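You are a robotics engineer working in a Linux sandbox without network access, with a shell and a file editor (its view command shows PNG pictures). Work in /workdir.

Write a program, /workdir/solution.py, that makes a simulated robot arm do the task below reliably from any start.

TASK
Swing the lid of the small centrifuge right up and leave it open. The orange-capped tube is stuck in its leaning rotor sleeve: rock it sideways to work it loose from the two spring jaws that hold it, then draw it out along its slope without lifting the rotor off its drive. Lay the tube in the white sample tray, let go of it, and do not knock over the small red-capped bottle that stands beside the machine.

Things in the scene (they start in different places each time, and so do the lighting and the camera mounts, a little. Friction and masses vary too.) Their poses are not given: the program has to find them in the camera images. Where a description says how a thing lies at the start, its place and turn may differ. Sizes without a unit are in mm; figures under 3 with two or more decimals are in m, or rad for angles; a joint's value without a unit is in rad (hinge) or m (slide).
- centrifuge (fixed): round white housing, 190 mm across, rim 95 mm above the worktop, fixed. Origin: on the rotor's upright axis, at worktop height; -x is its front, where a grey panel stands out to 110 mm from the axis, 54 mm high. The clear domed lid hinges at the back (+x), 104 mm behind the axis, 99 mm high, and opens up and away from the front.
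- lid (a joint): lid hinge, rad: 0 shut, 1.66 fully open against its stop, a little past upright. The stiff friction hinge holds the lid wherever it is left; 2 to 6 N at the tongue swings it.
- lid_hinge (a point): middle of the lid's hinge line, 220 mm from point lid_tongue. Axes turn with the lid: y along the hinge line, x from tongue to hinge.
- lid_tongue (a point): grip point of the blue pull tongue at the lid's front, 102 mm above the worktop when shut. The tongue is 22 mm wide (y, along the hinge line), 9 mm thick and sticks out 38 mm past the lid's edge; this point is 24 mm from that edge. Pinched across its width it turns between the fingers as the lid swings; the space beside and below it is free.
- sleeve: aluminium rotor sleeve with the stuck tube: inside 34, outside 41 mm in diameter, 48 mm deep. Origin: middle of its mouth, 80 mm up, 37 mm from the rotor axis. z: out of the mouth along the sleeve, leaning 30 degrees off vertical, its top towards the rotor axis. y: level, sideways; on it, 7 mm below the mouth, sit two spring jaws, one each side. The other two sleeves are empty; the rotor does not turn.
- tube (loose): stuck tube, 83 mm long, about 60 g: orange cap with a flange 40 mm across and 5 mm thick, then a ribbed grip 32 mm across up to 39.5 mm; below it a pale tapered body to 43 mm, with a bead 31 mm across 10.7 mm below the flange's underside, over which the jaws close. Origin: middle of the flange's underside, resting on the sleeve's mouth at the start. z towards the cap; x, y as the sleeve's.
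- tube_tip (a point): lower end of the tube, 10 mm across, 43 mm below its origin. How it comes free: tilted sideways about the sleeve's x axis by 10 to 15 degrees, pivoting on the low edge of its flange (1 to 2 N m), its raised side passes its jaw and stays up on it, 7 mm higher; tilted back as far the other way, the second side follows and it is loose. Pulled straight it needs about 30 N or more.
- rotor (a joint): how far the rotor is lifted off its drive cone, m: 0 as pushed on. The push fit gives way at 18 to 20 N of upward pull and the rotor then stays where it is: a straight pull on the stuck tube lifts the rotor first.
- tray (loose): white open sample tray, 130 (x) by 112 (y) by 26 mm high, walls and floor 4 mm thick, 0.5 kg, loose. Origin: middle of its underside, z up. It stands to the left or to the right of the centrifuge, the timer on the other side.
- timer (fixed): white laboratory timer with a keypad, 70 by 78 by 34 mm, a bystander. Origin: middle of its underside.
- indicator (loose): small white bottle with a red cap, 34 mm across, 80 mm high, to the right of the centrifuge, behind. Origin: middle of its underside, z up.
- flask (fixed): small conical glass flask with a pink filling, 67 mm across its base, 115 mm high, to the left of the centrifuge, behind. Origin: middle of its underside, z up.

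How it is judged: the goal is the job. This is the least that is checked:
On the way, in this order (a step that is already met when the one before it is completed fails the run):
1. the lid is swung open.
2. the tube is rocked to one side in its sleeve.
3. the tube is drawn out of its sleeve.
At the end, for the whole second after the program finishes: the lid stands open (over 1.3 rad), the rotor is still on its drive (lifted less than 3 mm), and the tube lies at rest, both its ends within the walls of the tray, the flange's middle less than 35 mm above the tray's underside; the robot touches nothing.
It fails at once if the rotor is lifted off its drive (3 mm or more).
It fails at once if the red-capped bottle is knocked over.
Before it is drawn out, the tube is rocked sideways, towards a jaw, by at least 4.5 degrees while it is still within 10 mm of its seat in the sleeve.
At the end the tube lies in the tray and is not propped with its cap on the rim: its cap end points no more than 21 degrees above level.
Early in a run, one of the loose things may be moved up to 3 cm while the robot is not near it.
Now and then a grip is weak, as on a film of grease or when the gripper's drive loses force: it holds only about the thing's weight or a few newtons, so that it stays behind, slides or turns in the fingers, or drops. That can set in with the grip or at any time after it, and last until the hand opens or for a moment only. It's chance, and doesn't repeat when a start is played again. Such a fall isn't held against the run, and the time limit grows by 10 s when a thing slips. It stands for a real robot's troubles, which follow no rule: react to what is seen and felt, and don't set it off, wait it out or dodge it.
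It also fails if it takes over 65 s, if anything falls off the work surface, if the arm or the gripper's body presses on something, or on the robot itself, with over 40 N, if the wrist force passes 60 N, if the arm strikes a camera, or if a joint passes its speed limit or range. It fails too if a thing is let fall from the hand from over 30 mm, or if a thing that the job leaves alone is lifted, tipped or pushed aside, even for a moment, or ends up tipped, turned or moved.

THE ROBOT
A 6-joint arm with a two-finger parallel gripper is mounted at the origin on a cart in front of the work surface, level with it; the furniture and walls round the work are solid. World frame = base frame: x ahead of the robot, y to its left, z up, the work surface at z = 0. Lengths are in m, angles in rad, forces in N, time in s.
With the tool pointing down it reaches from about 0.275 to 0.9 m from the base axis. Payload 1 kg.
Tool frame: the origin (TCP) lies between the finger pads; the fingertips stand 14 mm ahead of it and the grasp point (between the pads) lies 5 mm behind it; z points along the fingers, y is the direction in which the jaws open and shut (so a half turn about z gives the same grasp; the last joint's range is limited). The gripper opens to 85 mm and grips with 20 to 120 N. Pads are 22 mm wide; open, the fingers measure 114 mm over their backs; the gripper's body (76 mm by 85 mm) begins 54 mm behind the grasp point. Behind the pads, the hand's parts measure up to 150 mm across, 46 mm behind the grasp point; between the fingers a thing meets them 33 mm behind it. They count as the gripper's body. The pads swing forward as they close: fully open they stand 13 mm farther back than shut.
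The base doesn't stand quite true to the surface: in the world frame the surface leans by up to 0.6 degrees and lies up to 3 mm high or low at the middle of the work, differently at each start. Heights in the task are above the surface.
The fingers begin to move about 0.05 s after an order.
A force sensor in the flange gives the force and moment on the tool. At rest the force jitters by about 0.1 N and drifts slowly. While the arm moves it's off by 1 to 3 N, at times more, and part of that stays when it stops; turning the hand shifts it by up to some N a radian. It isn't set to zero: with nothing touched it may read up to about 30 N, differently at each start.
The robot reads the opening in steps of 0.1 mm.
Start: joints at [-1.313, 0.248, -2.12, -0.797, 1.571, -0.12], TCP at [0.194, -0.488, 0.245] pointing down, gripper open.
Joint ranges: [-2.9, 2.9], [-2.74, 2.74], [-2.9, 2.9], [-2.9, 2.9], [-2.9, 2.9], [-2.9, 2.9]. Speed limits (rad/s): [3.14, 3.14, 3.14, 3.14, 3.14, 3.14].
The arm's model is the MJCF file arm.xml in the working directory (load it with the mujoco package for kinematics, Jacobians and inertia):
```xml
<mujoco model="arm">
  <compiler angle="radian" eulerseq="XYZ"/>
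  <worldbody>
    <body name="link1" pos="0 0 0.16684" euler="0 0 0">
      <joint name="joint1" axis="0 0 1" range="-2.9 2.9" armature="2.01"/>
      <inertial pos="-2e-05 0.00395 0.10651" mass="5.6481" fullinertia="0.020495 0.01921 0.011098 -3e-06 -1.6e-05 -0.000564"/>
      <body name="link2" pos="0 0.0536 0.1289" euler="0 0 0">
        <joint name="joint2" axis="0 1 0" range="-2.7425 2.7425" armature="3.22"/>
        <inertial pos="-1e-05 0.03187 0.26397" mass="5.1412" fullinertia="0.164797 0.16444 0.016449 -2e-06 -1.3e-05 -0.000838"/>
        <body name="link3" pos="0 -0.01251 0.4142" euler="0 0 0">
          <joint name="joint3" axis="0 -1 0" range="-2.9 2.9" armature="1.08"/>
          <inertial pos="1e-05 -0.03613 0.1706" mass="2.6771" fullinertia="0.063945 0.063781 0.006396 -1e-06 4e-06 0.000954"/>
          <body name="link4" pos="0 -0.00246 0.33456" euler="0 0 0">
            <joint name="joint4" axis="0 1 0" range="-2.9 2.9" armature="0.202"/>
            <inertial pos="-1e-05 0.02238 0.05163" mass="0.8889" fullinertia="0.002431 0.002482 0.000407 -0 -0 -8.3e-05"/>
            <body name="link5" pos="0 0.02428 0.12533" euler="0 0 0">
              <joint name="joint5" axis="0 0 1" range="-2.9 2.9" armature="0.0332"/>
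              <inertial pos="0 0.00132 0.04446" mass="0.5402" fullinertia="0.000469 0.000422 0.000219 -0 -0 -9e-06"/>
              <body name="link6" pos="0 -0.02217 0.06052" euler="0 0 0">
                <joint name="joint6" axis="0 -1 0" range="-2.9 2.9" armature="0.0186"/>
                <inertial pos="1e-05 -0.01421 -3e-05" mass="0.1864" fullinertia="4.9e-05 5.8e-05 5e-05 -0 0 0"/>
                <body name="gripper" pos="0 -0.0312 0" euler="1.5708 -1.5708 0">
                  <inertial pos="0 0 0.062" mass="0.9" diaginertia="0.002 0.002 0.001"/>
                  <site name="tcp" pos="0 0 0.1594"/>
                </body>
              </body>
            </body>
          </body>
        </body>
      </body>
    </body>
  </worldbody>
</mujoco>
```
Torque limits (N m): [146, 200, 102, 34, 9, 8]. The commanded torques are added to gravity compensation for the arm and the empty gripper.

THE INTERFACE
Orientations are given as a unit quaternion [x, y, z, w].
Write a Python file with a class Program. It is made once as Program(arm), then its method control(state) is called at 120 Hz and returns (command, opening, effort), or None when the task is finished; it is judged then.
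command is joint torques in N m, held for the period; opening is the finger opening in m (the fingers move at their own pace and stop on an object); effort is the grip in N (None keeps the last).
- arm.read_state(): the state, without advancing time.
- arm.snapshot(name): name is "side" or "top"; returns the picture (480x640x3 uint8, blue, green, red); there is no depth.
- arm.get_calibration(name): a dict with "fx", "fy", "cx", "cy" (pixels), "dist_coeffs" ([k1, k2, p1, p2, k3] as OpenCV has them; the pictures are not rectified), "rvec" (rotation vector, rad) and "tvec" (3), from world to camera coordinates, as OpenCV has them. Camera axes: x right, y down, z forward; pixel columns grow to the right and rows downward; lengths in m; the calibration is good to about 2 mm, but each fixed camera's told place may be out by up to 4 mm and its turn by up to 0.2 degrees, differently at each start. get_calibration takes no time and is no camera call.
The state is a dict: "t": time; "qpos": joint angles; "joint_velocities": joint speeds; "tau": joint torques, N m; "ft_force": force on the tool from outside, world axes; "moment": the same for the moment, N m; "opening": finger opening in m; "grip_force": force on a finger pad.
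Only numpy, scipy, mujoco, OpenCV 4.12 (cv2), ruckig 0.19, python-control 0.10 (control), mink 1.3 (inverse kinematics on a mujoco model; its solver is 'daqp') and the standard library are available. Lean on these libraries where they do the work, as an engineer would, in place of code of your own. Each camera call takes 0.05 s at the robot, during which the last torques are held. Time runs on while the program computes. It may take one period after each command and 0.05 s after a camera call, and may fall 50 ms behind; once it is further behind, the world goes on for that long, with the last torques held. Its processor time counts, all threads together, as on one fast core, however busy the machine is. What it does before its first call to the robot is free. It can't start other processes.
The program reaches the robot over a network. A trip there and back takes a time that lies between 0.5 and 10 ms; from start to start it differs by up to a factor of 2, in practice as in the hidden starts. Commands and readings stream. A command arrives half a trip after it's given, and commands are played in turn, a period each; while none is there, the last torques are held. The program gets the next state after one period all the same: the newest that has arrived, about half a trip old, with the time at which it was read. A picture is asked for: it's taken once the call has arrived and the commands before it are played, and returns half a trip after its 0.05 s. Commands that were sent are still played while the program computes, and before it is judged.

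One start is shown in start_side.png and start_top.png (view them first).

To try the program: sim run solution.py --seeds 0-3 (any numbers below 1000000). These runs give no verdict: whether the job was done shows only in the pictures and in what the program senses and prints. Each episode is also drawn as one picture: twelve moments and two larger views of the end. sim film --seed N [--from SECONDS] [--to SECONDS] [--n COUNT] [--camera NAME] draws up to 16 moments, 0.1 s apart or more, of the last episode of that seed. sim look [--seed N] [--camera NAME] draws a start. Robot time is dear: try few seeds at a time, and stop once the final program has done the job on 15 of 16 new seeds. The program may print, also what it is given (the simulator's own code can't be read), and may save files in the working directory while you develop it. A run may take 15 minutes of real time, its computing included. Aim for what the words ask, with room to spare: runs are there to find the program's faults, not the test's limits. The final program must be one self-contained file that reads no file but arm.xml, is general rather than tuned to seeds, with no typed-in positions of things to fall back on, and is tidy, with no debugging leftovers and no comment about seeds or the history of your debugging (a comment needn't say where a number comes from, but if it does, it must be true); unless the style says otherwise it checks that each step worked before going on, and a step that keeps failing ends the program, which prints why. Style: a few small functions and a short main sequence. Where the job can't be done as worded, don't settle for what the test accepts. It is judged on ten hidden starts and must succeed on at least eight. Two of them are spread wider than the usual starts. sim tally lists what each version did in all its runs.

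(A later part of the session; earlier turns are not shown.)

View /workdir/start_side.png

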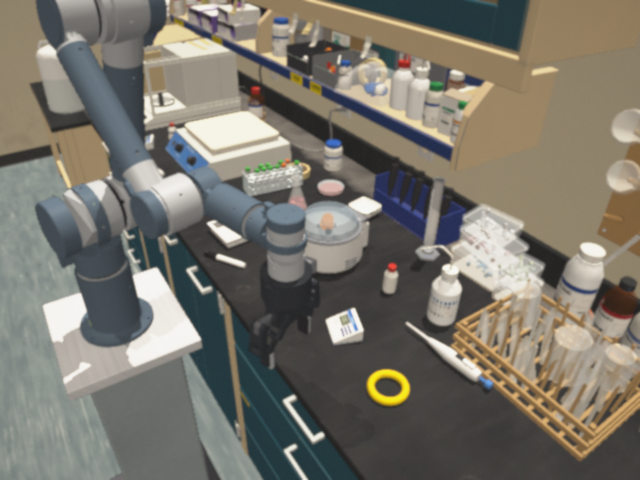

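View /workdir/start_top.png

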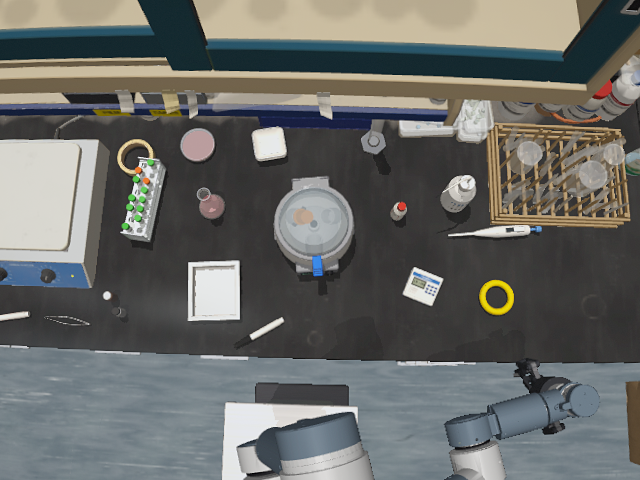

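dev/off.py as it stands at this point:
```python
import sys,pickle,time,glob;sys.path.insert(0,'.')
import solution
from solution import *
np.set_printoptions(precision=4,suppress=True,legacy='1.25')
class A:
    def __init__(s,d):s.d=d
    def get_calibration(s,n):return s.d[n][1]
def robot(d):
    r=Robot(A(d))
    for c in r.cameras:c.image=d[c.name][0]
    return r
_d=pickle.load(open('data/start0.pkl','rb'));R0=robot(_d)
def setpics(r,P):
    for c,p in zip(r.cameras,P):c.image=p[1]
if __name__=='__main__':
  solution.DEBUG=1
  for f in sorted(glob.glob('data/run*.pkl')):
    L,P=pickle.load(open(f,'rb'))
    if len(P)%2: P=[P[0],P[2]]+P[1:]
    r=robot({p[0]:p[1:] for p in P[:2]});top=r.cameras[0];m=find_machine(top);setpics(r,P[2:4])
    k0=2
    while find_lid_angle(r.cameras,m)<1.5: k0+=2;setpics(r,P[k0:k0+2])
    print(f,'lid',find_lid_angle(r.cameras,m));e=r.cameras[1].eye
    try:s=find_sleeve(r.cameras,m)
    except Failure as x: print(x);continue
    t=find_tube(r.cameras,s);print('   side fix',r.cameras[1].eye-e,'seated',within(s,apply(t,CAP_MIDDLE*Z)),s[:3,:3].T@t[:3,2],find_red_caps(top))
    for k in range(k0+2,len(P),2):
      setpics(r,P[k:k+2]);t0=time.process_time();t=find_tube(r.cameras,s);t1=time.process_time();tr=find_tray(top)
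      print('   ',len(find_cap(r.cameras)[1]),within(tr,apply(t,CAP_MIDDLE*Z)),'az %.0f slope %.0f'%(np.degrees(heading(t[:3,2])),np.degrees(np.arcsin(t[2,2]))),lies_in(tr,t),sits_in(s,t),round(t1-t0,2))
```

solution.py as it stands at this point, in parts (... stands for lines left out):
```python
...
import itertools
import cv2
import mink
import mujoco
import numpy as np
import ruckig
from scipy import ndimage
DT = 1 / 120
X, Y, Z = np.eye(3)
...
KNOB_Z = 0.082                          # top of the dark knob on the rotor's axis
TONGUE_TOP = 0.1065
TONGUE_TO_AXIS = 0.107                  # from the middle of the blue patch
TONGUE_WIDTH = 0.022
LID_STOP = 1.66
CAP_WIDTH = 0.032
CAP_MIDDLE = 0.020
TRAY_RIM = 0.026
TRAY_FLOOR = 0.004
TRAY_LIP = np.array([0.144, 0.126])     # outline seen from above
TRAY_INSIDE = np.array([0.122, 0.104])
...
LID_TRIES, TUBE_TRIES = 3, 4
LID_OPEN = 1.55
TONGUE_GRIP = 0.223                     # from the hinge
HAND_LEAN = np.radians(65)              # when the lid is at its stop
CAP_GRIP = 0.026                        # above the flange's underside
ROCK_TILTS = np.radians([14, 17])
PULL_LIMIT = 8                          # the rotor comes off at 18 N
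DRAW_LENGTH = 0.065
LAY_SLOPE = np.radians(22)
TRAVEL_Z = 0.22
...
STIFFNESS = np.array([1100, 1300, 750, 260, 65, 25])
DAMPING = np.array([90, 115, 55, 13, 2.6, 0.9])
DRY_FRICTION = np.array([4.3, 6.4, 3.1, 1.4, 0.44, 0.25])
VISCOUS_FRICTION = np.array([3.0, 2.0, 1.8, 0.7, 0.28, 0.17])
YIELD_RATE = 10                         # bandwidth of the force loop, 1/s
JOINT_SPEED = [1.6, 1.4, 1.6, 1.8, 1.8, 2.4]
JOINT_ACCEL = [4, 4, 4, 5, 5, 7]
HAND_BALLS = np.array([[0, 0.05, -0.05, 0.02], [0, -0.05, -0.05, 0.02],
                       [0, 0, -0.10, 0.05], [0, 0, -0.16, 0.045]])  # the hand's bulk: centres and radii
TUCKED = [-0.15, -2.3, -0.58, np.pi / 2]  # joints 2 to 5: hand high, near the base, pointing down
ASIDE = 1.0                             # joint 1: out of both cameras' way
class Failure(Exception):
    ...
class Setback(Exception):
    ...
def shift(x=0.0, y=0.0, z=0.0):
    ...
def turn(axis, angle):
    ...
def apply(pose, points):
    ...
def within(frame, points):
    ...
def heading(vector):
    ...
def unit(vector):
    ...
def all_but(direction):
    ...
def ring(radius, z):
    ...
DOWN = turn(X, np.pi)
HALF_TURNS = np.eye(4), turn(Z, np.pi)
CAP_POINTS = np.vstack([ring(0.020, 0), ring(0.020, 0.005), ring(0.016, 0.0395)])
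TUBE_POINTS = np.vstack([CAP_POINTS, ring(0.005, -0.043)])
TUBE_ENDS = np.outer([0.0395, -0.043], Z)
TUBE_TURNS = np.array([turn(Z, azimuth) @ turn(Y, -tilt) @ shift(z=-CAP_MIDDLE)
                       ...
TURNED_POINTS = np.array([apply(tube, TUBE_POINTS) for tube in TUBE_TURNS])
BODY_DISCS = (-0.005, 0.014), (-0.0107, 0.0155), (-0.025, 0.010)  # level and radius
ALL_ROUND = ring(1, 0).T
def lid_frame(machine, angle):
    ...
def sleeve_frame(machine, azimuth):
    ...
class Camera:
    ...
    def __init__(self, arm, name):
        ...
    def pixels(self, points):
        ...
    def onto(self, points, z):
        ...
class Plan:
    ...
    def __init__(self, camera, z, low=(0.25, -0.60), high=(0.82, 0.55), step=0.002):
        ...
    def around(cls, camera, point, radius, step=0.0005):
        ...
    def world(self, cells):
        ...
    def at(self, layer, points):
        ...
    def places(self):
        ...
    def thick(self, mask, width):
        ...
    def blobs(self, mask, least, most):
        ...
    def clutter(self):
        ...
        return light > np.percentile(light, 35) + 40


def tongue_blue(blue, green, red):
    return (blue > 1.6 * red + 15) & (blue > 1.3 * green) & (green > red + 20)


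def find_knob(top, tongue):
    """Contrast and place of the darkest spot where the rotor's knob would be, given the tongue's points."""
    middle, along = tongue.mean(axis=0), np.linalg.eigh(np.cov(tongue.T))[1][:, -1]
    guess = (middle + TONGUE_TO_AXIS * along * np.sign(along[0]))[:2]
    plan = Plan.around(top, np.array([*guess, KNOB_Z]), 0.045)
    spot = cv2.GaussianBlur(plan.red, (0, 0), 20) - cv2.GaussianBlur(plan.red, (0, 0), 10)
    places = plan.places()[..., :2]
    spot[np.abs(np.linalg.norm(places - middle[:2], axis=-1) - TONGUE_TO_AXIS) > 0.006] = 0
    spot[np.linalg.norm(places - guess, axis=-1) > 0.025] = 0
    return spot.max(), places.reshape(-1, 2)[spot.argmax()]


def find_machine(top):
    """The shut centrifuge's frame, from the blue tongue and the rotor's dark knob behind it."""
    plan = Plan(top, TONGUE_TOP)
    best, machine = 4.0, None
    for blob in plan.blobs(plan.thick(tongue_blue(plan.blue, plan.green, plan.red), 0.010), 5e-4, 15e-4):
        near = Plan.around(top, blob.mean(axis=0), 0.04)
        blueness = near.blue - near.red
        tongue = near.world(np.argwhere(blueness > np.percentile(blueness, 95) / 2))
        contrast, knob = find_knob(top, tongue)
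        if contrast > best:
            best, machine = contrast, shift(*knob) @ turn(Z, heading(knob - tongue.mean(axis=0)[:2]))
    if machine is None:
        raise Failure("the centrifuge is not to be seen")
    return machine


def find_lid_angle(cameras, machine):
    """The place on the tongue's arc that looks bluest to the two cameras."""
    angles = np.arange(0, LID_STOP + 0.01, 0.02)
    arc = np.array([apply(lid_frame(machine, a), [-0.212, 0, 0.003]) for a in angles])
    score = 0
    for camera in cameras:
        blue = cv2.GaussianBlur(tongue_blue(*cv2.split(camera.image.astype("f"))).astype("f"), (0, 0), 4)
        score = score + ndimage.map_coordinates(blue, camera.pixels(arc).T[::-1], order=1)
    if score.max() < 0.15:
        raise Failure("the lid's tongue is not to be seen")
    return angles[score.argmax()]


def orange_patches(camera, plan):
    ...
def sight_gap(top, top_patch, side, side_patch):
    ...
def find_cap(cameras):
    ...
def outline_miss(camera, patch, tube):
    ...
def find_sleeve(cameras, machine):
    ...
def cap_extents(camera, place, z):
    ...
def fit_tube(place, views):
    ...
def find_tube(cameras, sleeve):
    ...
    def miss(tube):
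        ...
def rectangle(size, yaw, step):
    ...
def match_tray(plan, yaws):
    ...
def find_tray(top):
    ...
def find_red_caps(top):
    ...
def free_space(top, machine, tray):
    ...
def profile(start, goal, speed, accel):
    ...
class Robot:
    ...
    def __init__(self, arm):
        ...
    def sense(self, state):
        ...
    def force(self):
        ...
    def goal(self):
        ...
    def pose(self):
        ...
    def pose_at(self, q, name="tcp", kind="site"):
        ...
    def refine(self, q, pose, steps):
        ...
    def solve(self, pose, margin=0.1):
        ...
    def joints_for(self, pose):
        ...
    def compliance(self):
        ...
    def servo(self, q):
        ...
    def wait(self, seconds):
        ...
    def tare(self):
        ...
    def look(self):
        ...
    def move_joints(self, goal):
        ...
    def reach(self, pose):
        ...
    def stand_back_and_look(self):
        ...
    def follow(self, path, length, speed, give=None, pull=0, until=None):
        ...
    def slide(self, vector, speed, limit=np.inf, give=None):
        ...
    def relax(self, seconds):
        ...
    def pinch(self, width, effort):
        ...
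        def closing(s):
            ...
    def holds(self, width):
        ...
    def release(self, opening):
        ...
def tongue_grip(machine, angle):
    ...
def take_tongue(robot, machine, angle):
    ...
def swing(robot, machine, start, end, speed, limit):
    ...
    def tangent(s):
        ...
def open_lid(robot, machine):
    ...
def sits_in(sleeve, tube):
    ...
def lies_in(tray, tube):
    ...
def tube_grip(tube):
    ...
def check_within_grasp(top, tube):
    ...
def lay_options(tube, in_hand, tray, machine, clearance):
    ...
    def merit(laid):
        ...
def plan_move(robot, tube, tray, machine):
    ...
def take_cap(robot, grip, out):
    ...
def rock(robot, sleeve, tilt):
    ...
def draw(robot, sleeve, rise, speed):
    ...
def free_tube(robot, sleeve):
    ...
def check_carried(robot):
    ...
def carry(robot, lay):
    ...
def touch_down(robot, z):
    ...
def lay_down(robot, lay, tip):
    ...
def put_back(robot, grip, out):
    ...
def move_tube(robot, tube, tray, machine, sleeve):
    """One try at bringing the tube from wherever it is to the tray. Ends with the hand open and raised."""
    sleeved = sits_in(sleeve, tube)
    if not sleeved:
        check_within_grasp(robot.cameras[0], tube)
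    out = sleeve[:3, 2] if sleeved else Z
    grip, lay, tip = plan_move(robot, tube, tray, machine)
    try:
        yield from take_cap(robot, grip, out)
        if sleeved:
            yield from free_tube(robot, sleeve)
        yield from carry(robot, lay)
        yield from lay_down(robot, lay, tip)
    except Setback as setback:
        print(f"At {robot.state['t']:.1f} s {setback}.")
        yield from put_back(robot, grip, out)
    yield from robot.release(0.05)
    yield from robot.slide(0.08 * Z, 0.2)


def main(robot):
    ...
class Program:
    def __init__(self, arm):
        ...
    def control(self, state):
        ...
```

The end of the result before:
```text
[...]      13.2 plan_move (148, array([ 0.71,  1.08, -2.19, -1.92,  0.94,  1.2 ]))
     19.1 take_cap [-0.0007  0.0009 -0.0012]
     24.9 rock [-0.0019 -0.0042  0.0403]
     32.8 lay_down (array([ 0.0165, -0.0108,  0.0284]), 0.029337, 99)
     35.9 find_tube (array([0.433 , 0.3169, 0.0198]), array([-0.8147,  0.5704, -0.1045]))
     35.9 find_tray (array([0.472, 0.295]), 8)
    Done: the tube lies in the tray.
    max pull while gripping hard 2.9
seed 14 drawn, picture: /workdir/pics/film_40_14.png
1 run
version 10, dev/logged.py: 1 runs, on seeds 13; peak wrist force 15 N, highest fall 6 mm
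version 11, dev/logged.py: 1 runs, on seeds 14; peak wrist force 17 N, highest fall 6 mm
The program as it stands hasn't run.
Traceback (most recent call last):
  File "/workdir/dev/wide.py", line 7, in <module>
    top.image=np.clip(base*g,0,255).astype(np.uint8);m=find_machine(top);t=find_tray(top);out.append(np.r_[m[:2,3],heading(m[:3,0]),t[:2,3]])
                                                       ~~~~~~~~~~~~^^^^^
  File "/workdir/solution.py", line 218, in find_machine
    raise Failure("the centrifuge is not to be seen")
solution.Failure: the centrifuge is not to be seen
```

```bash
cd /workdir; cat > dev/marg.py <<'E'
import sys;sys.path.insert(0,'dev')
from off import *
fk=solution.find_knob
for i in range(16):
    r=robot(pickle.load(open(f'data/start{i}.pkl','rb')));top=r.cameras[0];cs=[]
    def k(*a): x=fk(*a);cs.append(round(float(x[0]),1));return x
    solution.find_knob=k
    m=find_machine(top);p=Plan(top,TONGUE_TOP);pts=apply(m,[[-x,0,TONGUE_TOP] for x in(.09,.1,.115)])
    c=p.clutter();L=np.maximum.reduce([p.blue,p.green,p.red])
    print(i,[p.at(l,pts).astype(int).tolist() for l in(p.blue,p.green,p.red)],cs,[len(b)*4 for b in p.blobs(p.thick(tongue_blue(p.blue,p.green,p.red),.01),1e-4,1)],np.percentile(L,[5,35,55]).round())
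E
python dev/marg.py
```

```text
0 [[199, 199, 153], [121, 123, 94], [50, 51, 52]] [21.4] [2868, 1024] [51. 56. 58.]
1 [[204, 204, 166], [130, 131, 103], [53, 54, 49]] [20.9] [2372, 1012] [51. 58. 60.]
2 [[195, 197, 149], [119, 120, 94], [57, 60, 60]] [20.8] [2912, 980] [45. 53. 55.]
3 [[208, 210, 174], [137, 142, 121], [76, 82, 83]] [15.2] [3216, 1020, 148] [52. 57. 60.]
4 [[227, 228, 182], [151, 152, 118], [66, 68, 62]] [22.0] [2952, 1004] [58. 63. 66.]
5 [[226, 226, 192], [147, 148, 125], [67, 70, 72]] [17.9] [2960, 1004] [58. 64. 68.]
6 [[227, 228, 186], [150, 151, 123], [89, 89, 83]] [21.7] [3060, 960] [62. 69. 74.]
7 [[223, 223, 179], [138, 139, 110], [61, 63, 68]] [15.1] [2908, 1004] [52. 59. 61.]
8 [[210, 210, 161], [139, 141, 107], [69, 71, 65]] [21.6, 10.5] [936, 836, 440] [58. 64. 68.]
9 [[218, 219, 184], [150, 150, 126], [87, 87, 84]] [19.5] [3016, 980] [52. 59. 62.]
10 [[202, 203, 179], [133, 135, 120], [71, 73, 73]] [21.2] [2400, 948] [53. 62. 66.]
11 [[213, 212, 177], [126, 126, 105], [46, 46, 48]] [23.4] [3280, 1024] [38. 54. 57.]
12 [[223, 223, 187], [147, 148, 125], [76, 77, 76]] [22.3] [3044, 1028] [52. 57. 59.]
13 [[207, 208, 171], [134, 134, 113], [68, 68, 69]] [17.4] [2636, 1000] [55. 62. 67.]
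14 [[201, 202, 151], [123, 124, 92], [46, 48, 46]] [18.4] [2808, 1016] [49. 56. 59.]
15 [[238, 238, 192], [160, 161, 132], [93, 93, 93]] [18.2] [2368, 976] [65. 73. 77.]
```

```bash
cd /workdir; python - <<'E'
s=open('solution.py').read()
s=s.replace("(blue > 1.6 * red + 15) & (blue > 1.3 * green)","(blue > 1.5 * red + 15) & (blue > 1.15 * green)")
a=s.index("def find_knob");b=s.index("def find_lid_angle")
s=s[:a]+'''def find_knob(top, tongue):
    """The darkest spot where the rotor's knob would be, given the points of the tongue."""
    middle, along = tongue.mean(axis=0), np.linalg.eigh(np.cov(tongue.T))[1][:, -1]
    guess = (middle + TONGUE_TO_AXIS * along * np.sign(along[0]))[:2]
    plan = Plan.around(top, np.array([*guess, KNOB_Z]), 0.045)
    spot = cv2.GaussianBlur(plan.red, (0, 0), 20) - cv2.GaussianBlur(plan.red, (0, 0), 10)
    places = plan.places()[..., :2]
    spot[np.abs(np.linalg.norm(places - middle[:2], axis=-1) - TONGUE_TO_AXIS) > 0.006] = 0
    spot[np.linalg.norm(places - guess, axis=-1) > 0.025] = 0
    return places.reshape(-1, 2)[spot.argmax()]


def find_machine(top):
    """The shut centrifuge's frame: a blue tongue, a dark knob behind it and a light disc round that."""
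    plan = Plan(top, TONGUE_TOP)
    light, best, machine = plan.clutter().astype("f"), 0.4, None
    for blob in plan.blobs(plan.thick(tongue_blue(plan.blue, plan.green, plan.red), 0.010), 5e-4, 15e-4):
        near = Plan.around(top, blob.mean(axis=0), 0.04)
        blueness = near.blue - near.red
        tongue = near.world(np.argwhere(blueness > np.percentile(blueness, 95) / 2))
        knob = find_knob(top, tongue)
        frame = shift(*knob) @ turn(Z, heading(knob - tongue.mean(axis=0)[:2]))
        inside, outside = (plan.at(light, apply(frame, ring(radius, 0))).mean() for radius in (0.08, 0.125))
        if inside - outside > best:
            best, machine = inside - outside, frame
    if machine is None:
        raise Failure("the centrifuge is not to be seen")
    return machine


'''+s[b:]
open('solution.py','w').write(s)
E
sed 's/        if inside - outside > best:/        print("score",round(inside-outside,2),end=" ")\n&/' solution.py > /tmp/sol_dbg.py; python - <<'E'
import sys;sys.path[:0]=['dev','/tmp']
from off import *
import sol_dbg
for i in range(16): sol_dbg.find_machine(robot(pickle.load(open(f'data/start{i}.pkl','rb'))).cameras[0])
E
echo; python dev/wide.py; python dev/off.py | grep lid
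```

```text
score 0.96 score 0.95 score 0.96 score 0.92 score 0.96 score 0.96 score 0.96 score 0.96 score 0.95 score 0.94 score 0.92 score 0.96 score 0.96 score 0.95 score 0.9 score 0.92 
0 [ 0.5446 -0.0299 -0.1989  0.375  -0.237 ] [0.0001 0.0004 0.0033 0.     0.    ] 0.04
1 [0.5752 0.0849 0.1832 0.415  0.288 ] [0.     0.0002 0.0021 0.     0.    ] 0.02
2 [ 0.5684 -0.0175 -0.1615  0.467  -0.215 ] [0.     0.0002 0.0015 0.     0.    ] 0.02
3 [ 0.5205 -0.1558  0.026   0.463   0.245 ] [0.0001 0.0004 0.0044 0.     0.    ] 0.0
4 [ 0.5588 -0.0432 -0.1675  0.355   0.303 ] [0.0001 0.0003 0.0024 0.     0.001 ] 0.04
5 [ 0.5831  0.0616 -0.0835  0.425  -0.213 ] [0.0007 0.0002 0.0015 0.002  0.    ] 0.0
6 [ 0.5407 -0.0778 -0.0499  0.415  -0.32  ] [0.0001 0.0003 0.0021 0.     0.    ] 0.04
7 [ 0.5622  0.0174 -0.1022  0.36    0.243 ] [0.0001 0.0003 0.0033 0.     0.    ] 0.04
8 [0.5504 0.0429 0.1177 0.465  0.297 ] [0.0001 0.0002 0.0017 0.     0.002 ] 0.0
9 [ 0.5925 -0.0281  0.1044  0.413  -0.268 ] [0.0001 0.0001 0.0011 0.     0.    ] 0.04
10 [ 0.5501 -0.1421 -0.1471  0.463   0.287 ] [0.     0.0004 0.0033 0.     0.    ] 0.0
11 [ 0.5896 -0.0723 -0.193   0.503   0.268 ] [0.0001 0.0002 0.0028 0.     0.    ] 0.04
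12 [ 0.5407  0.0494 -0.1276  0.468  -0.203 ] [0.     0.0002 0.0014 0.001  0.001 ] 0.02
13 [ 0.6016  0.0566 -0.0921  0.438  -0.355 ] [0.0005 0.0003 0.0025 0.     0.    ] 0.02
14 [ 0.596  -0.0337  0.1422  0.45    0.305 ] [0.     0.0002 0.0014 0.     0.    ] 0.02
15 [ 0.5385  0.0572 -0.1774  0.42    0.222 ] [0.0006 0.0004 0.0051 0.     0.    ] 0.04
[ 0.4806 -0.0236] [ 0.3846 -0.3586] the place [ 0.377 -0.013  0.178] is out of reach
1
data/run198674.pkl lid 1.6600000000000001
data/run203344.pkl lid 1.6600000000000001
data/run328290.pkl lid 1.6600000000000001
data/run439005.pkl lid 1.6600000000000001
data/run450349.pkl lid 1.6600000000000001
data/run465854.pkl lid 1.6600000000000001
data/run474282.pkl lid 1.6600000000000001
data/run564554.pkl lid 1.6600000000000001
data/run583031.pkl lid 1.6600000000000001
data/run664209.pkl lid 1.6600000000000001
data/run684420.pkl lid 1.6600000000000001
data/run762019.pkl lid 1.6600000000000001
data/run839765.pkl lid 1.6600000000000001
data/run982425.pkl lid 1.6600000000000001
```

```bash
cd /workdir; sed -i 's/robot.slide(0.08 \* Z, 0.2)/robot.slide(0.09 * Z, 0.2)/' solution.py; sed -n 1,125p solution.py; sed -n '/the lid$/,$p' solution.py; awk 'length>120' solution.py; python -m pyflakes solution.py; sim run solution.py --seeds 100-107
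```

```text
"""Open the centrifuge, rock the stuck tube loose, draw it out and lay it in the tray.

Poses are 4x4 matrices in the world frame; units are m, rad, N and s.
"""
import itertools

import cv2
import mink
import mujoco
import numpy as np
import ruckig
from scipy import ndimage

DT = 1 / 120
X, Y, Z = np.eye(3)

# The things.
KNOB_Z = 0.082                          # top of the dark knob on the rotor's axis
TONGUE_TOP = 0.1065
TONGUE_TO_AXIS = 0.107                  # from the middle of the blue patch
TONGUE_WIDTH = 0.022
LID_STOP = 1.66
CAP_WIDTH = 0.032
CAP_MIDDLE = 0.020
TRAY_RIM = 0.026
TRAY_FLOOR = 0.004
TRAY_LIP = np.array([0.144, 0.126])     # outline seen from above
TRAY_INSIDE = np.array([0.122, 0.104])

# How they are handled.
LID_TRIES, TUBE_TRIES = 3, 4
LID_OPEN = 1.55
TONGUE_GRIP = 0.223                     # from the hinge
HAND_LEAN = np.radians(65)              # when the lid is at its stop
CAP_GRIP = 0.026                        # above the flange's underside
ROCK_TILTS = np.radians([14, 17])
PULL_LIMIT = 8                          # the rotor comes off at 18 N
DRAW_LENGTH = 0.065
LAY_SLOPE = np.radians(22)
TRAVEL_Z = 0.22

# The arm. Its joints are springy, and much stiffer gains make it ring.
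STIFFNESS = np.array([1100, 1300, 750, 260, 65, 25])
DAMPING = np.array([90, 115, 55, 13, 2.6, 0.9])
DRY_FRICTION = np.array([4.3, 6.4, 3.1, 1.4, 0.44, 0.25])
VISCOUS_FRICTION = np.array([3.0, 2.0, 1.8, 0.7, 0.28, 0.17])
YIELD_RATE = 10                         # bandwidth of the force loop, 1/s
JOINT_SPEED = [1.6, 1.4, 1.6, 1.8, 1.8, 2.4]
JOINT_ACCEL = [4, 4, 4, 5, 5, 7]
HAND_BALLS = np.array([[0, 0.05, -0.05, 0.02], [0, -0.05, -0.05, 0.02],
                       [0, 0, -0.10, 0.05], [0, 0, -0.16, 0.045]])  # the hand's bulk: centres and radii
TUCKED = [-0.15, -2.3, -0.58, np.pi / 2]  # joints 2 to 5: hand high, near the base, pointing down
ASIDE = 1.0                             # joint 1: out of both cameras' way


class Failure(Exception):
    """The job cannot be finished."""


class Setback(Exception):
    """A try went wrong and may be repeated."""


# ---------------------------------------------------------------- geometry

def shift(x=0.0, y=0.0, z=0.0):
    pose = np.eye(4)
    pose[:3, 3] = x, y, z
    return pose


def turn(axis, angle):
    pose = np.eye(4)
    pose[:3, :3] = cv2.Rodrigues(axis * float(angle))[0]
    return pose


def apply(pose, points):
    return np.asarray(points) @ pose[:3, :3].T + pose[:3, 3]


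def within(frame, points):
    return apply(np.linalg.inv(frame), points)


def heading(vector):
    return np.arctan2(vector[1], vector[0])


def unit(vector):
    return vector / np.linalg.norm(vector)


def all_but(direction):
    return np.eye(3) - np.outer(direction, direction)


def ring(radius, z):
    angle = np.linspace(0, 2 * np.pi, 24, endpoint=False)
    return np.c_[radius * np.cos(angle), radius * np.sin(angle), np.full(24, z)]


DOWN = turn(X, np.pi)
HALF_TURNS = np.eye(4), turn(Z, np.pi)
CAP_POINTS = np.vstack([ring(0.020, 0), ring(0.020, 0.005), ring(0.016, 0.0395)])
TUBE_POINTS = np.vstack([CAP_POINTS, ring(0.005, -0.043)])
TUBE_ENDS = np.outer([0.0395, -0.043], Z)
TUBE_TURNS = np.array([turn(Z, azimuth) @ turn(Y, -tilt) @ shift(z=-CAP_MIDDLE)
                       for azimuth in np.radians(np.arange(0, 360, 5))
                       for tilt in np.radians(np.arange(6, 180, 10))])
TURNED_POINTS = np.array([apply(tube, TUBE_POINTS) for tube in TUBE_TURNS])
BODY_DISCS = (-0.005, 0.014), (-0.0107, 0.0155), (-0.025, 0.010)  # level and radius
ALL_ROUND = ring(1, 0).T


def lid_frame(machine, angle):
    return machine @ shift(0.104, 0, 0.099) @ turn(Y, angle)


def sleeve_frame(machine, azimuth):
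    return machine @ turn(Z, azimuth) @ shift(0.037, 0, 0.080) @ turn(Y, -np.radians(30))


# ------------------------------------------------------------------ vision

# ----------------------------------------------------------------- the lid

def tongue_grip(machine, angle):
    """Tool pose on the tongue. The hand leans back as the lid rises, to stay clear of the shelf."""
    lean = HAND_LEAN * angle / LID_STOP
    return lid_frame(machine, angle) @ shift(-TONGUE_GRIP, 0, 0.003) @ turn(Y, -angle - lean) @ DOWN


def take_tongue(robot, machine, angle):
    """Pinch the tongue. Returns how far to the side of its seen place it was felt."""
    grip = tongue_grip(machine, angle)
    robot.opening = 0.055
    yield from robot.reach(grip @ shift(z=-0.06))
    yield from robot.tare()
    if (yield from robot.slide(0.06 * grip[:3, 2], 0.1, limit=12)):
        yield from robot.slide(-0.003 * grip[:3, 2], 0.05)
    yield from robot.tare()
    yield from robot.pinch(TONGUE_WIDTH, 25)
    side = machine[:3, 1]
    return side * (side @ (robot.pose - grip)[:3, 3]) * robot.holds(TONGUE_WIDTH)


def swing(robot, machine, start, end, speed, limit):
    """Lead the tongue round the hinge until it resists or slips. Returns the angle reached."""
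    offset = shift(*(robot.goal - tongue_grip(machine, start))[:3, 3])

    def tangent(s):
        return lid_frame(machine, start + s)[:3, 2]
    return start + (yield from robot.follow(
        lambda s: offset @ tongue_grip(machine, start + s), max(end - start, 0.01), speed,
        give=lambda s: all_but(tangent(s)),
        until=lambda s: -robot.force @ tangent(s) > limit or not robot.holds(TONGUE_WIDTH)))


def open_lid(robot, machine):
    """Swing the lid to its stop. Returns the machine's frame, corrected by touch like the top camera."""
    top, angle = robot.cameras[0], 0
    for _ in range(LID_TRIES):
        error = yield from take_tongue(robot, machine, angle)
        machine, top.eye = shift(*error) @ machine, top.eye + error
        angle = yield from swing(robot, machine, angle, LID_STOP - 0.1, 0.6, limit=20)
        angle = yield from swing(robot, machine, angle, LID_STOP + 0.08, 0.15, limit=12)
        felt_open = angle > LID_OPEN and robot.holds(TONGUE_WIDTH)
        yield from robot.release(0.05)
        yield from robot.slide(-0.06 * robot.goal[:3, 2], 0.2)
        yield from robot.stand_back_and_look()
        if not felt_open:
            angle = find_lid_angle(robot.cameras, machine)
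        if angle > LID_OPEN:
            return machine
        print(f"The lid stayed at {angle:.2f} rad.")
    raise Failure("the lid would not open")


# ---------------------------------------------------------------- the tube

def sits_in(sleeve, tube):
    x, y, rise = within(sleeve, tube[:3, 3])
    return np.hypot(x, y) < 0.002 and -0.002 < rise < 0.025


def lies_in(tray, tube):
    """Whether both ends are within the walls, and the tube neither stands nor is propped on the rim."""
    cap_gap, tip_gap = (TRAY_INSIDE / 2 - np.abs(within(tray, apply(tube, TUBE_ENDS))[:, :2])).min(axis=1)
    low = apply(tube, CAP_MIDDLE * Z)[2] < (0.040 if cap_gap > 0.010 else 0.028)
    return cap_gap > -0.003 and tip_gap > 0.002 and low and abs(tube[2, 2]) < 0.7


def tube_grip(tube):
    """Upright tool pose on the cap, the jaws across the tube and the fingertips off the worktop."""
    x, y, z = apply(tube, CAP_GRIP * Z)
    return shift(x, y, max(z, 0.021)) @ turn(Z, heading(tube[:3, 1]) - np.pi / 2) @ DOWN


def check_within_grasp(top, tube):
    if tube[2, 2] < -0.7:
        raise Failure("the tube stands on its cap, where the hand cannot grip it")
    if any((np.abs(within(tube_grip(tube), cap)[:2]) < [0.05, 0.085]).all() for cap in find_red_caps(top)):
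        raise Failure("the tube lies too near the red-capped bottle to be picked up")


def lay_options(tube, in_hand, tray, machine, clearance):
    """Frames for the tube in the tray, roomiest first, rather with the hand leaning away from the machine."""
    lying = turn(Y, min(LAY_SLOPE, np.arcsin(tube[2, 2])) - np.pi / 2)
    lying[2, 3] = TRAY_FLOOR - apply(lying, TUBE_POINTS)[:, 2].min()
    away = unit((tray - machine)[:3, 3])

    def merit(laid):
        hand = laid @ in_hand
        to_walls = (TRAY_INSIDE / 2 - np.abs(within(tray, apply(laid, TUBE_POINTS))[:, :2])).min()
        to_things = (clearance(apply(hand, HAND_BALLS[:, :3])) - HAND_BALLS[:, 3]).min()
        return min(to_walls, to_things, 0.016) - 0.003 * hand[:3, 2] @ away
    return sorted((tray @ turn(Z, yaw) @ lying for yaw in np.radians(np.arange(0, 360, 10))), key=merit, reverse=True)


def plan_move(robot, tube, tray, machine):
    """Tool poses for gripping the tube and for laying it down, and where its tip then is.

    The wrist must stay well above the worktop, and must not lean far back towards the shelf."""
    grip, clearance = tube_grip(tube), free_space(robot.cameras[0], machine, tray)
    in_hand = np.linalg.inv(tube) @ grip
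    flips = [flip for flip in HALF_TURNS if robot.solve(grip @ flip, margin=0.3) is not None]
    for laid, flip in itertools.product(lay_options(tube, in_hand, tray, machine, clearance), flips):
        lay = laid @ in_hand @ flip
        q = robot.solve(lay, margin=0.2) if lay[0, 2] > -0.45 else None
        if q is not None:
            wrist = robot.pose_at(q, "link4", "body")[None, :3, 3]
            if wrist[0, 2] > (0.14 if clearance(wrist)[0] > 0.08 else 0.19):
                return grip @ flip, lay, apply(laid, TUBE_ENDS[1])
    raise Failure("the arm cannot bring the tube to the tray")


def take_cap(robot, grip, out):
    """Come in against the direction out and grip the cap."""
    robot.opening = 0.055
    yield from robot.reach(shift(*0.08 * out) @ grip)
    yield from robot.tare()
    if (yield from robot.slide(-0.08 * out, 0.08, limit=8)):
        yield from robot.slide(0.004 * out, 0.05)
    yield from robot.tare()
    yield from robot.pinch(CAP_WIDTH, 100)
    if not robot.holds(CAP_WIDTH):
        raise Setback("the grip on the cap is not firm")


def rock(robot, sleeve, tilt):
    """Tilt the tube towards one jaw, towards the other and back, yielding all the while but for a light pull."""
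    axis, _, out = sleeve[:3, :3].T
    for change in tilt, -2 * tilt, tilt:
        start = robot.goal
        pivot = start[:3, 3] - CAP_GRIP * out
        come = yield from robot.follow(
            lambda s: shift(*pivot) @ turn(axis, np.sign(change) * s) @ shift(*-pivot) @ start, abs(change), 0.2,
            give=lambda s: np.eye(3), pull=2 * out,
            until=lambda s: -robot.force[2] > 1.5 * PULL_LIMIT or not robot.holds(CAP_WIDTH))
        if come < abs(change):
            raise Setback("rocking pulled too hard" if robot.holds(CAP_WIDTH) else "the grip gave way in rocking")


def draw(robot, sleeve, rise, speed):
    """Draw the tube along its slope to a height above its seat. Returns False if it pulls on the rotor instead."""
    out = sleeve[:3, 2]
    rest = max(rise + CAP_GRIP - within(sleeve, robot.goal[:3, 3])[2], 0.005)
    return not (yield from robot.slide(rest * out, speed, PULL_LIMIT, give=lambda s: all_but(out)))


def free_tube(robot, sleeve):
    """Rock the tube and draw it out, checking the grip once more while the sleeve would still catch it."""
    for tilt in ROCK_TILTS:
        yield from rock(robot, sleeve, tilt)
        if (yield from draw(robot, sleeve, 0.028, 0.015)):
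            if not robot.holds(CAP_WIDTH):
                raise Setback("the grip gave way in drawing")
            if (yield from draw(robot, sleeve, DRAW_LENGTH, 0.05)):
                return
        yield from robot.relax(0.2)
    raise Setback("the tube is still stuck")


def check_carried(robot):
    if robot.state["opening"] < 0.008:
        raise Setback("the tube slipped out of the hand")


def carry(robot, lay):
    """Lift the tube over everything and bring it above the pose lay."""
    check_carried(robot)
    if (yield from robot.slide((TRAVEL_Z - robot.goal[2, 3]) * Z, 0.15, 1.5 * PULL_LIMIT)):
        raise Setback("the tube caught on something")
    upright = turn(Z, heading(lay[:3, 1]) - heading(robot.goal[:3, 1])) @ robot.goal
    upright[:3, 3] = *lay[:2, 3], TRAVEL_Z
    for pose in upright, shift(z=0.065) @ lay:
        check_carried(robot)
        yield from robot.move_joints(robot.joints_for(pose))


def touch_down(robot, z):
    """Lower the tool until the tube touches, which it should do with the tool at the level z."""
    for level, speed, limit in (z + 0.012, 0.07, 6), (z - 0.010, 0.02, 3):
        yield from robot.tare()
        if robot.goal[2, 3] > level and (yield from robot.slide((level - robot.goal[2, 3]) * Z, speed, limit)):
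            return


def lay_down(robot, lay, tip):
    """Set the tube down. If it has turned steeper in the hand, bring its tip to where it has room to settle."""
    check_carried(robot)
    yield from touch_down(robot, lay[2, 3])
    z, to_tip = robot.pose[2, 3], tip - lay[:3, 3]
    if z > lay[2, 3] + 0.012:
        span = np.sqrt(max(to_tip @ to_tip - (z - tip[2]) ** 2, 0))
        level = all_but(Z) @ to_tip
        yield from robot.slide(0.008 * Z, 0.05)
        yield from robot.slide(level - span * unit(level), 0.08, limit=6)
        yield from touch_down(robot, z)


def put_back(robot, grip, out):
    """Lower whatever is in the hand towards where it was taken, so that it will not drop."""
    height = (robot.goal - grip)[:3, 3] @ out
    if robot.state["opening"] > 0.008 and height > 0.005:
        yield from robot.slide(-height * out, 0.04, limit=5, give=lambda s: all_but(out))


def move_tube(robot, tube, tray, machine, sleeve):
    """One try at bringing the tube from wherever it is to the tray. Ends with the hand open and raised."""
    sleeved = sits_in(sleeve, tube)
    if not sleeved:
        check_within_grasp(robot.cameras[0], tube)
    out = sleeve[:3, 2] if sleeved else Z
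    grip, lay, tip = plan_move(robot, tube, tray, machine)
    try:
        yield from take_cap(robot, grip, out)
        if sleeved:
            yield from free_tube(robot, sleeve)
        yield from carry(robot, lay)
        yield from lay_down(robot, lay, tip)
    except Setback as setback:
        print(f"At {robot.state['t']:.1f} s {setback}.")
        yield from put_back(robot, grip, out)
    yield from robot.release(0.05)
    yield from robot.slide(0.09 * Z, 0.2)


def main(robot):
    top = robot.cameras[0]
    yield from robot.look()
    machine = yield from open_lid(robot, find_machine(top))
    tube = sleeve = find_sleeve(robot.cameras, machine)
    tray = find_tray(top)
    for _ in range(TUBE_TRIES):
        yield from move_tube(robot, tube, tray, machine, sleeve)
        yield from robot.stand_back_and_look()
        tube, tray = find_tube(robot.cameras, sleeve), find_tray(top)
        if lies_in(tray, tube):
            print("Done: the tube lies in the tray.")
            return
    raise Failure("the tube could not be brought to lie in the tray")


class Program:
    def __init__(self, arm):
        self.robot = Robot(arm)
        self.steps = main(self.robot)

    def control(self, state):
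        self.robot.sense(state)
        try:
            return next(self.steps, None)
        except Failure as failure:
            print(f"Stopped at {state['t']:.1f} s: {failure}.")
            return None
seed 100: ran (37.53 s, 0.59 s of it while the program computed)
  peaks (forces smoothed over 0.04 s; joint_speed as a share of its limit): {'wrist_N': 15.65, 'joint_speed': 0.76}
  printed:
    Done: the tube lies in the tray.
seed 101: ran (37.73 s, 0.53 s of it while the program computed)
  peaks (forces smoothed over 0.04 s; joint_speed as a share of its limit): {'wrist_N': 21.1, 'joint_speed': 0.76}
  printed:
    Done: the tube lies in the tray.
seed 102: ran (37.3 s, 0.59 s of it while the program computed)
  peaks (forces smoothed over 0.04 s; joint_speed as a share of its limit): {'wrist_N': 18.06, 'joint_speed': 0.76}
  printed:
    Done: the tube lies in the tray.
seed 103: ran (37.83 s, 0.57 s of it while the program computed)
  peaks (forces smoothed over 0.04 s; joint_speed as a share of its limit): {'wrist_N': 15.09, 'joint_speed': 0.57}
  printed:
    Done: the tube lies in the tray.
seed 104: ran (37.81 s, 0.59 s of it while the program computed)
  peaks (forces smoothed over 0.04 s; joint_speed as a share of its limit): {'wrist_N': 16.09, 'joint_speed': 0.57}
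  printed:
    Done: the tube lies in the tray.
seed 105: ran (52.36 s, 0.98 s of it while the program computed)
  peaks (forces smoothed over 0.04 s; joint_speed as a share of its limit): {'wrist_N': 17.61, 'joint_speed': 0.57}
  printed:
    Done: the tube lies in the tray.
seed 106: ran (38.35 s, 0.55 s of it while the program computed)
  peaks (forces smoothed over 0.04 s; joint_speed as a share of its limit): {'wrist_N': 18.16, 'joint_speed': 0.76}
  printed:
    Done: the tube lies in the tray.
seed 107: ran (37.29 s, 0.57 s of it while the program computed)
  peaks (forces smoothed over 0.04 s; joint_speed as a share of its limit): {'wrist_N': 15.3, 'joint_speed': 0.76}
  printed:
    Done: the tube lies in the tray.
seed 100 drawn, picture: /workdir/pics/film_48_100.png
seed 101 drawn, picture: /workdir/pics/film_48_101.png
seed 102 drawn, picture: /workdir/pics/film_48_102.png
seed 103 drawn, picture: /workdir/pics/film_48_103.png
seed 104 drawn, picture: /workdir/pics/film_48_104.png
seed 105 drawn, picture: /workdir/pics/film_48_105.png
seed 106 drawn, picture: /workdir/pics/film_48_106.png
seed 107 drawn, picture: /workdir/pics/film_48_107.png
8 run
```

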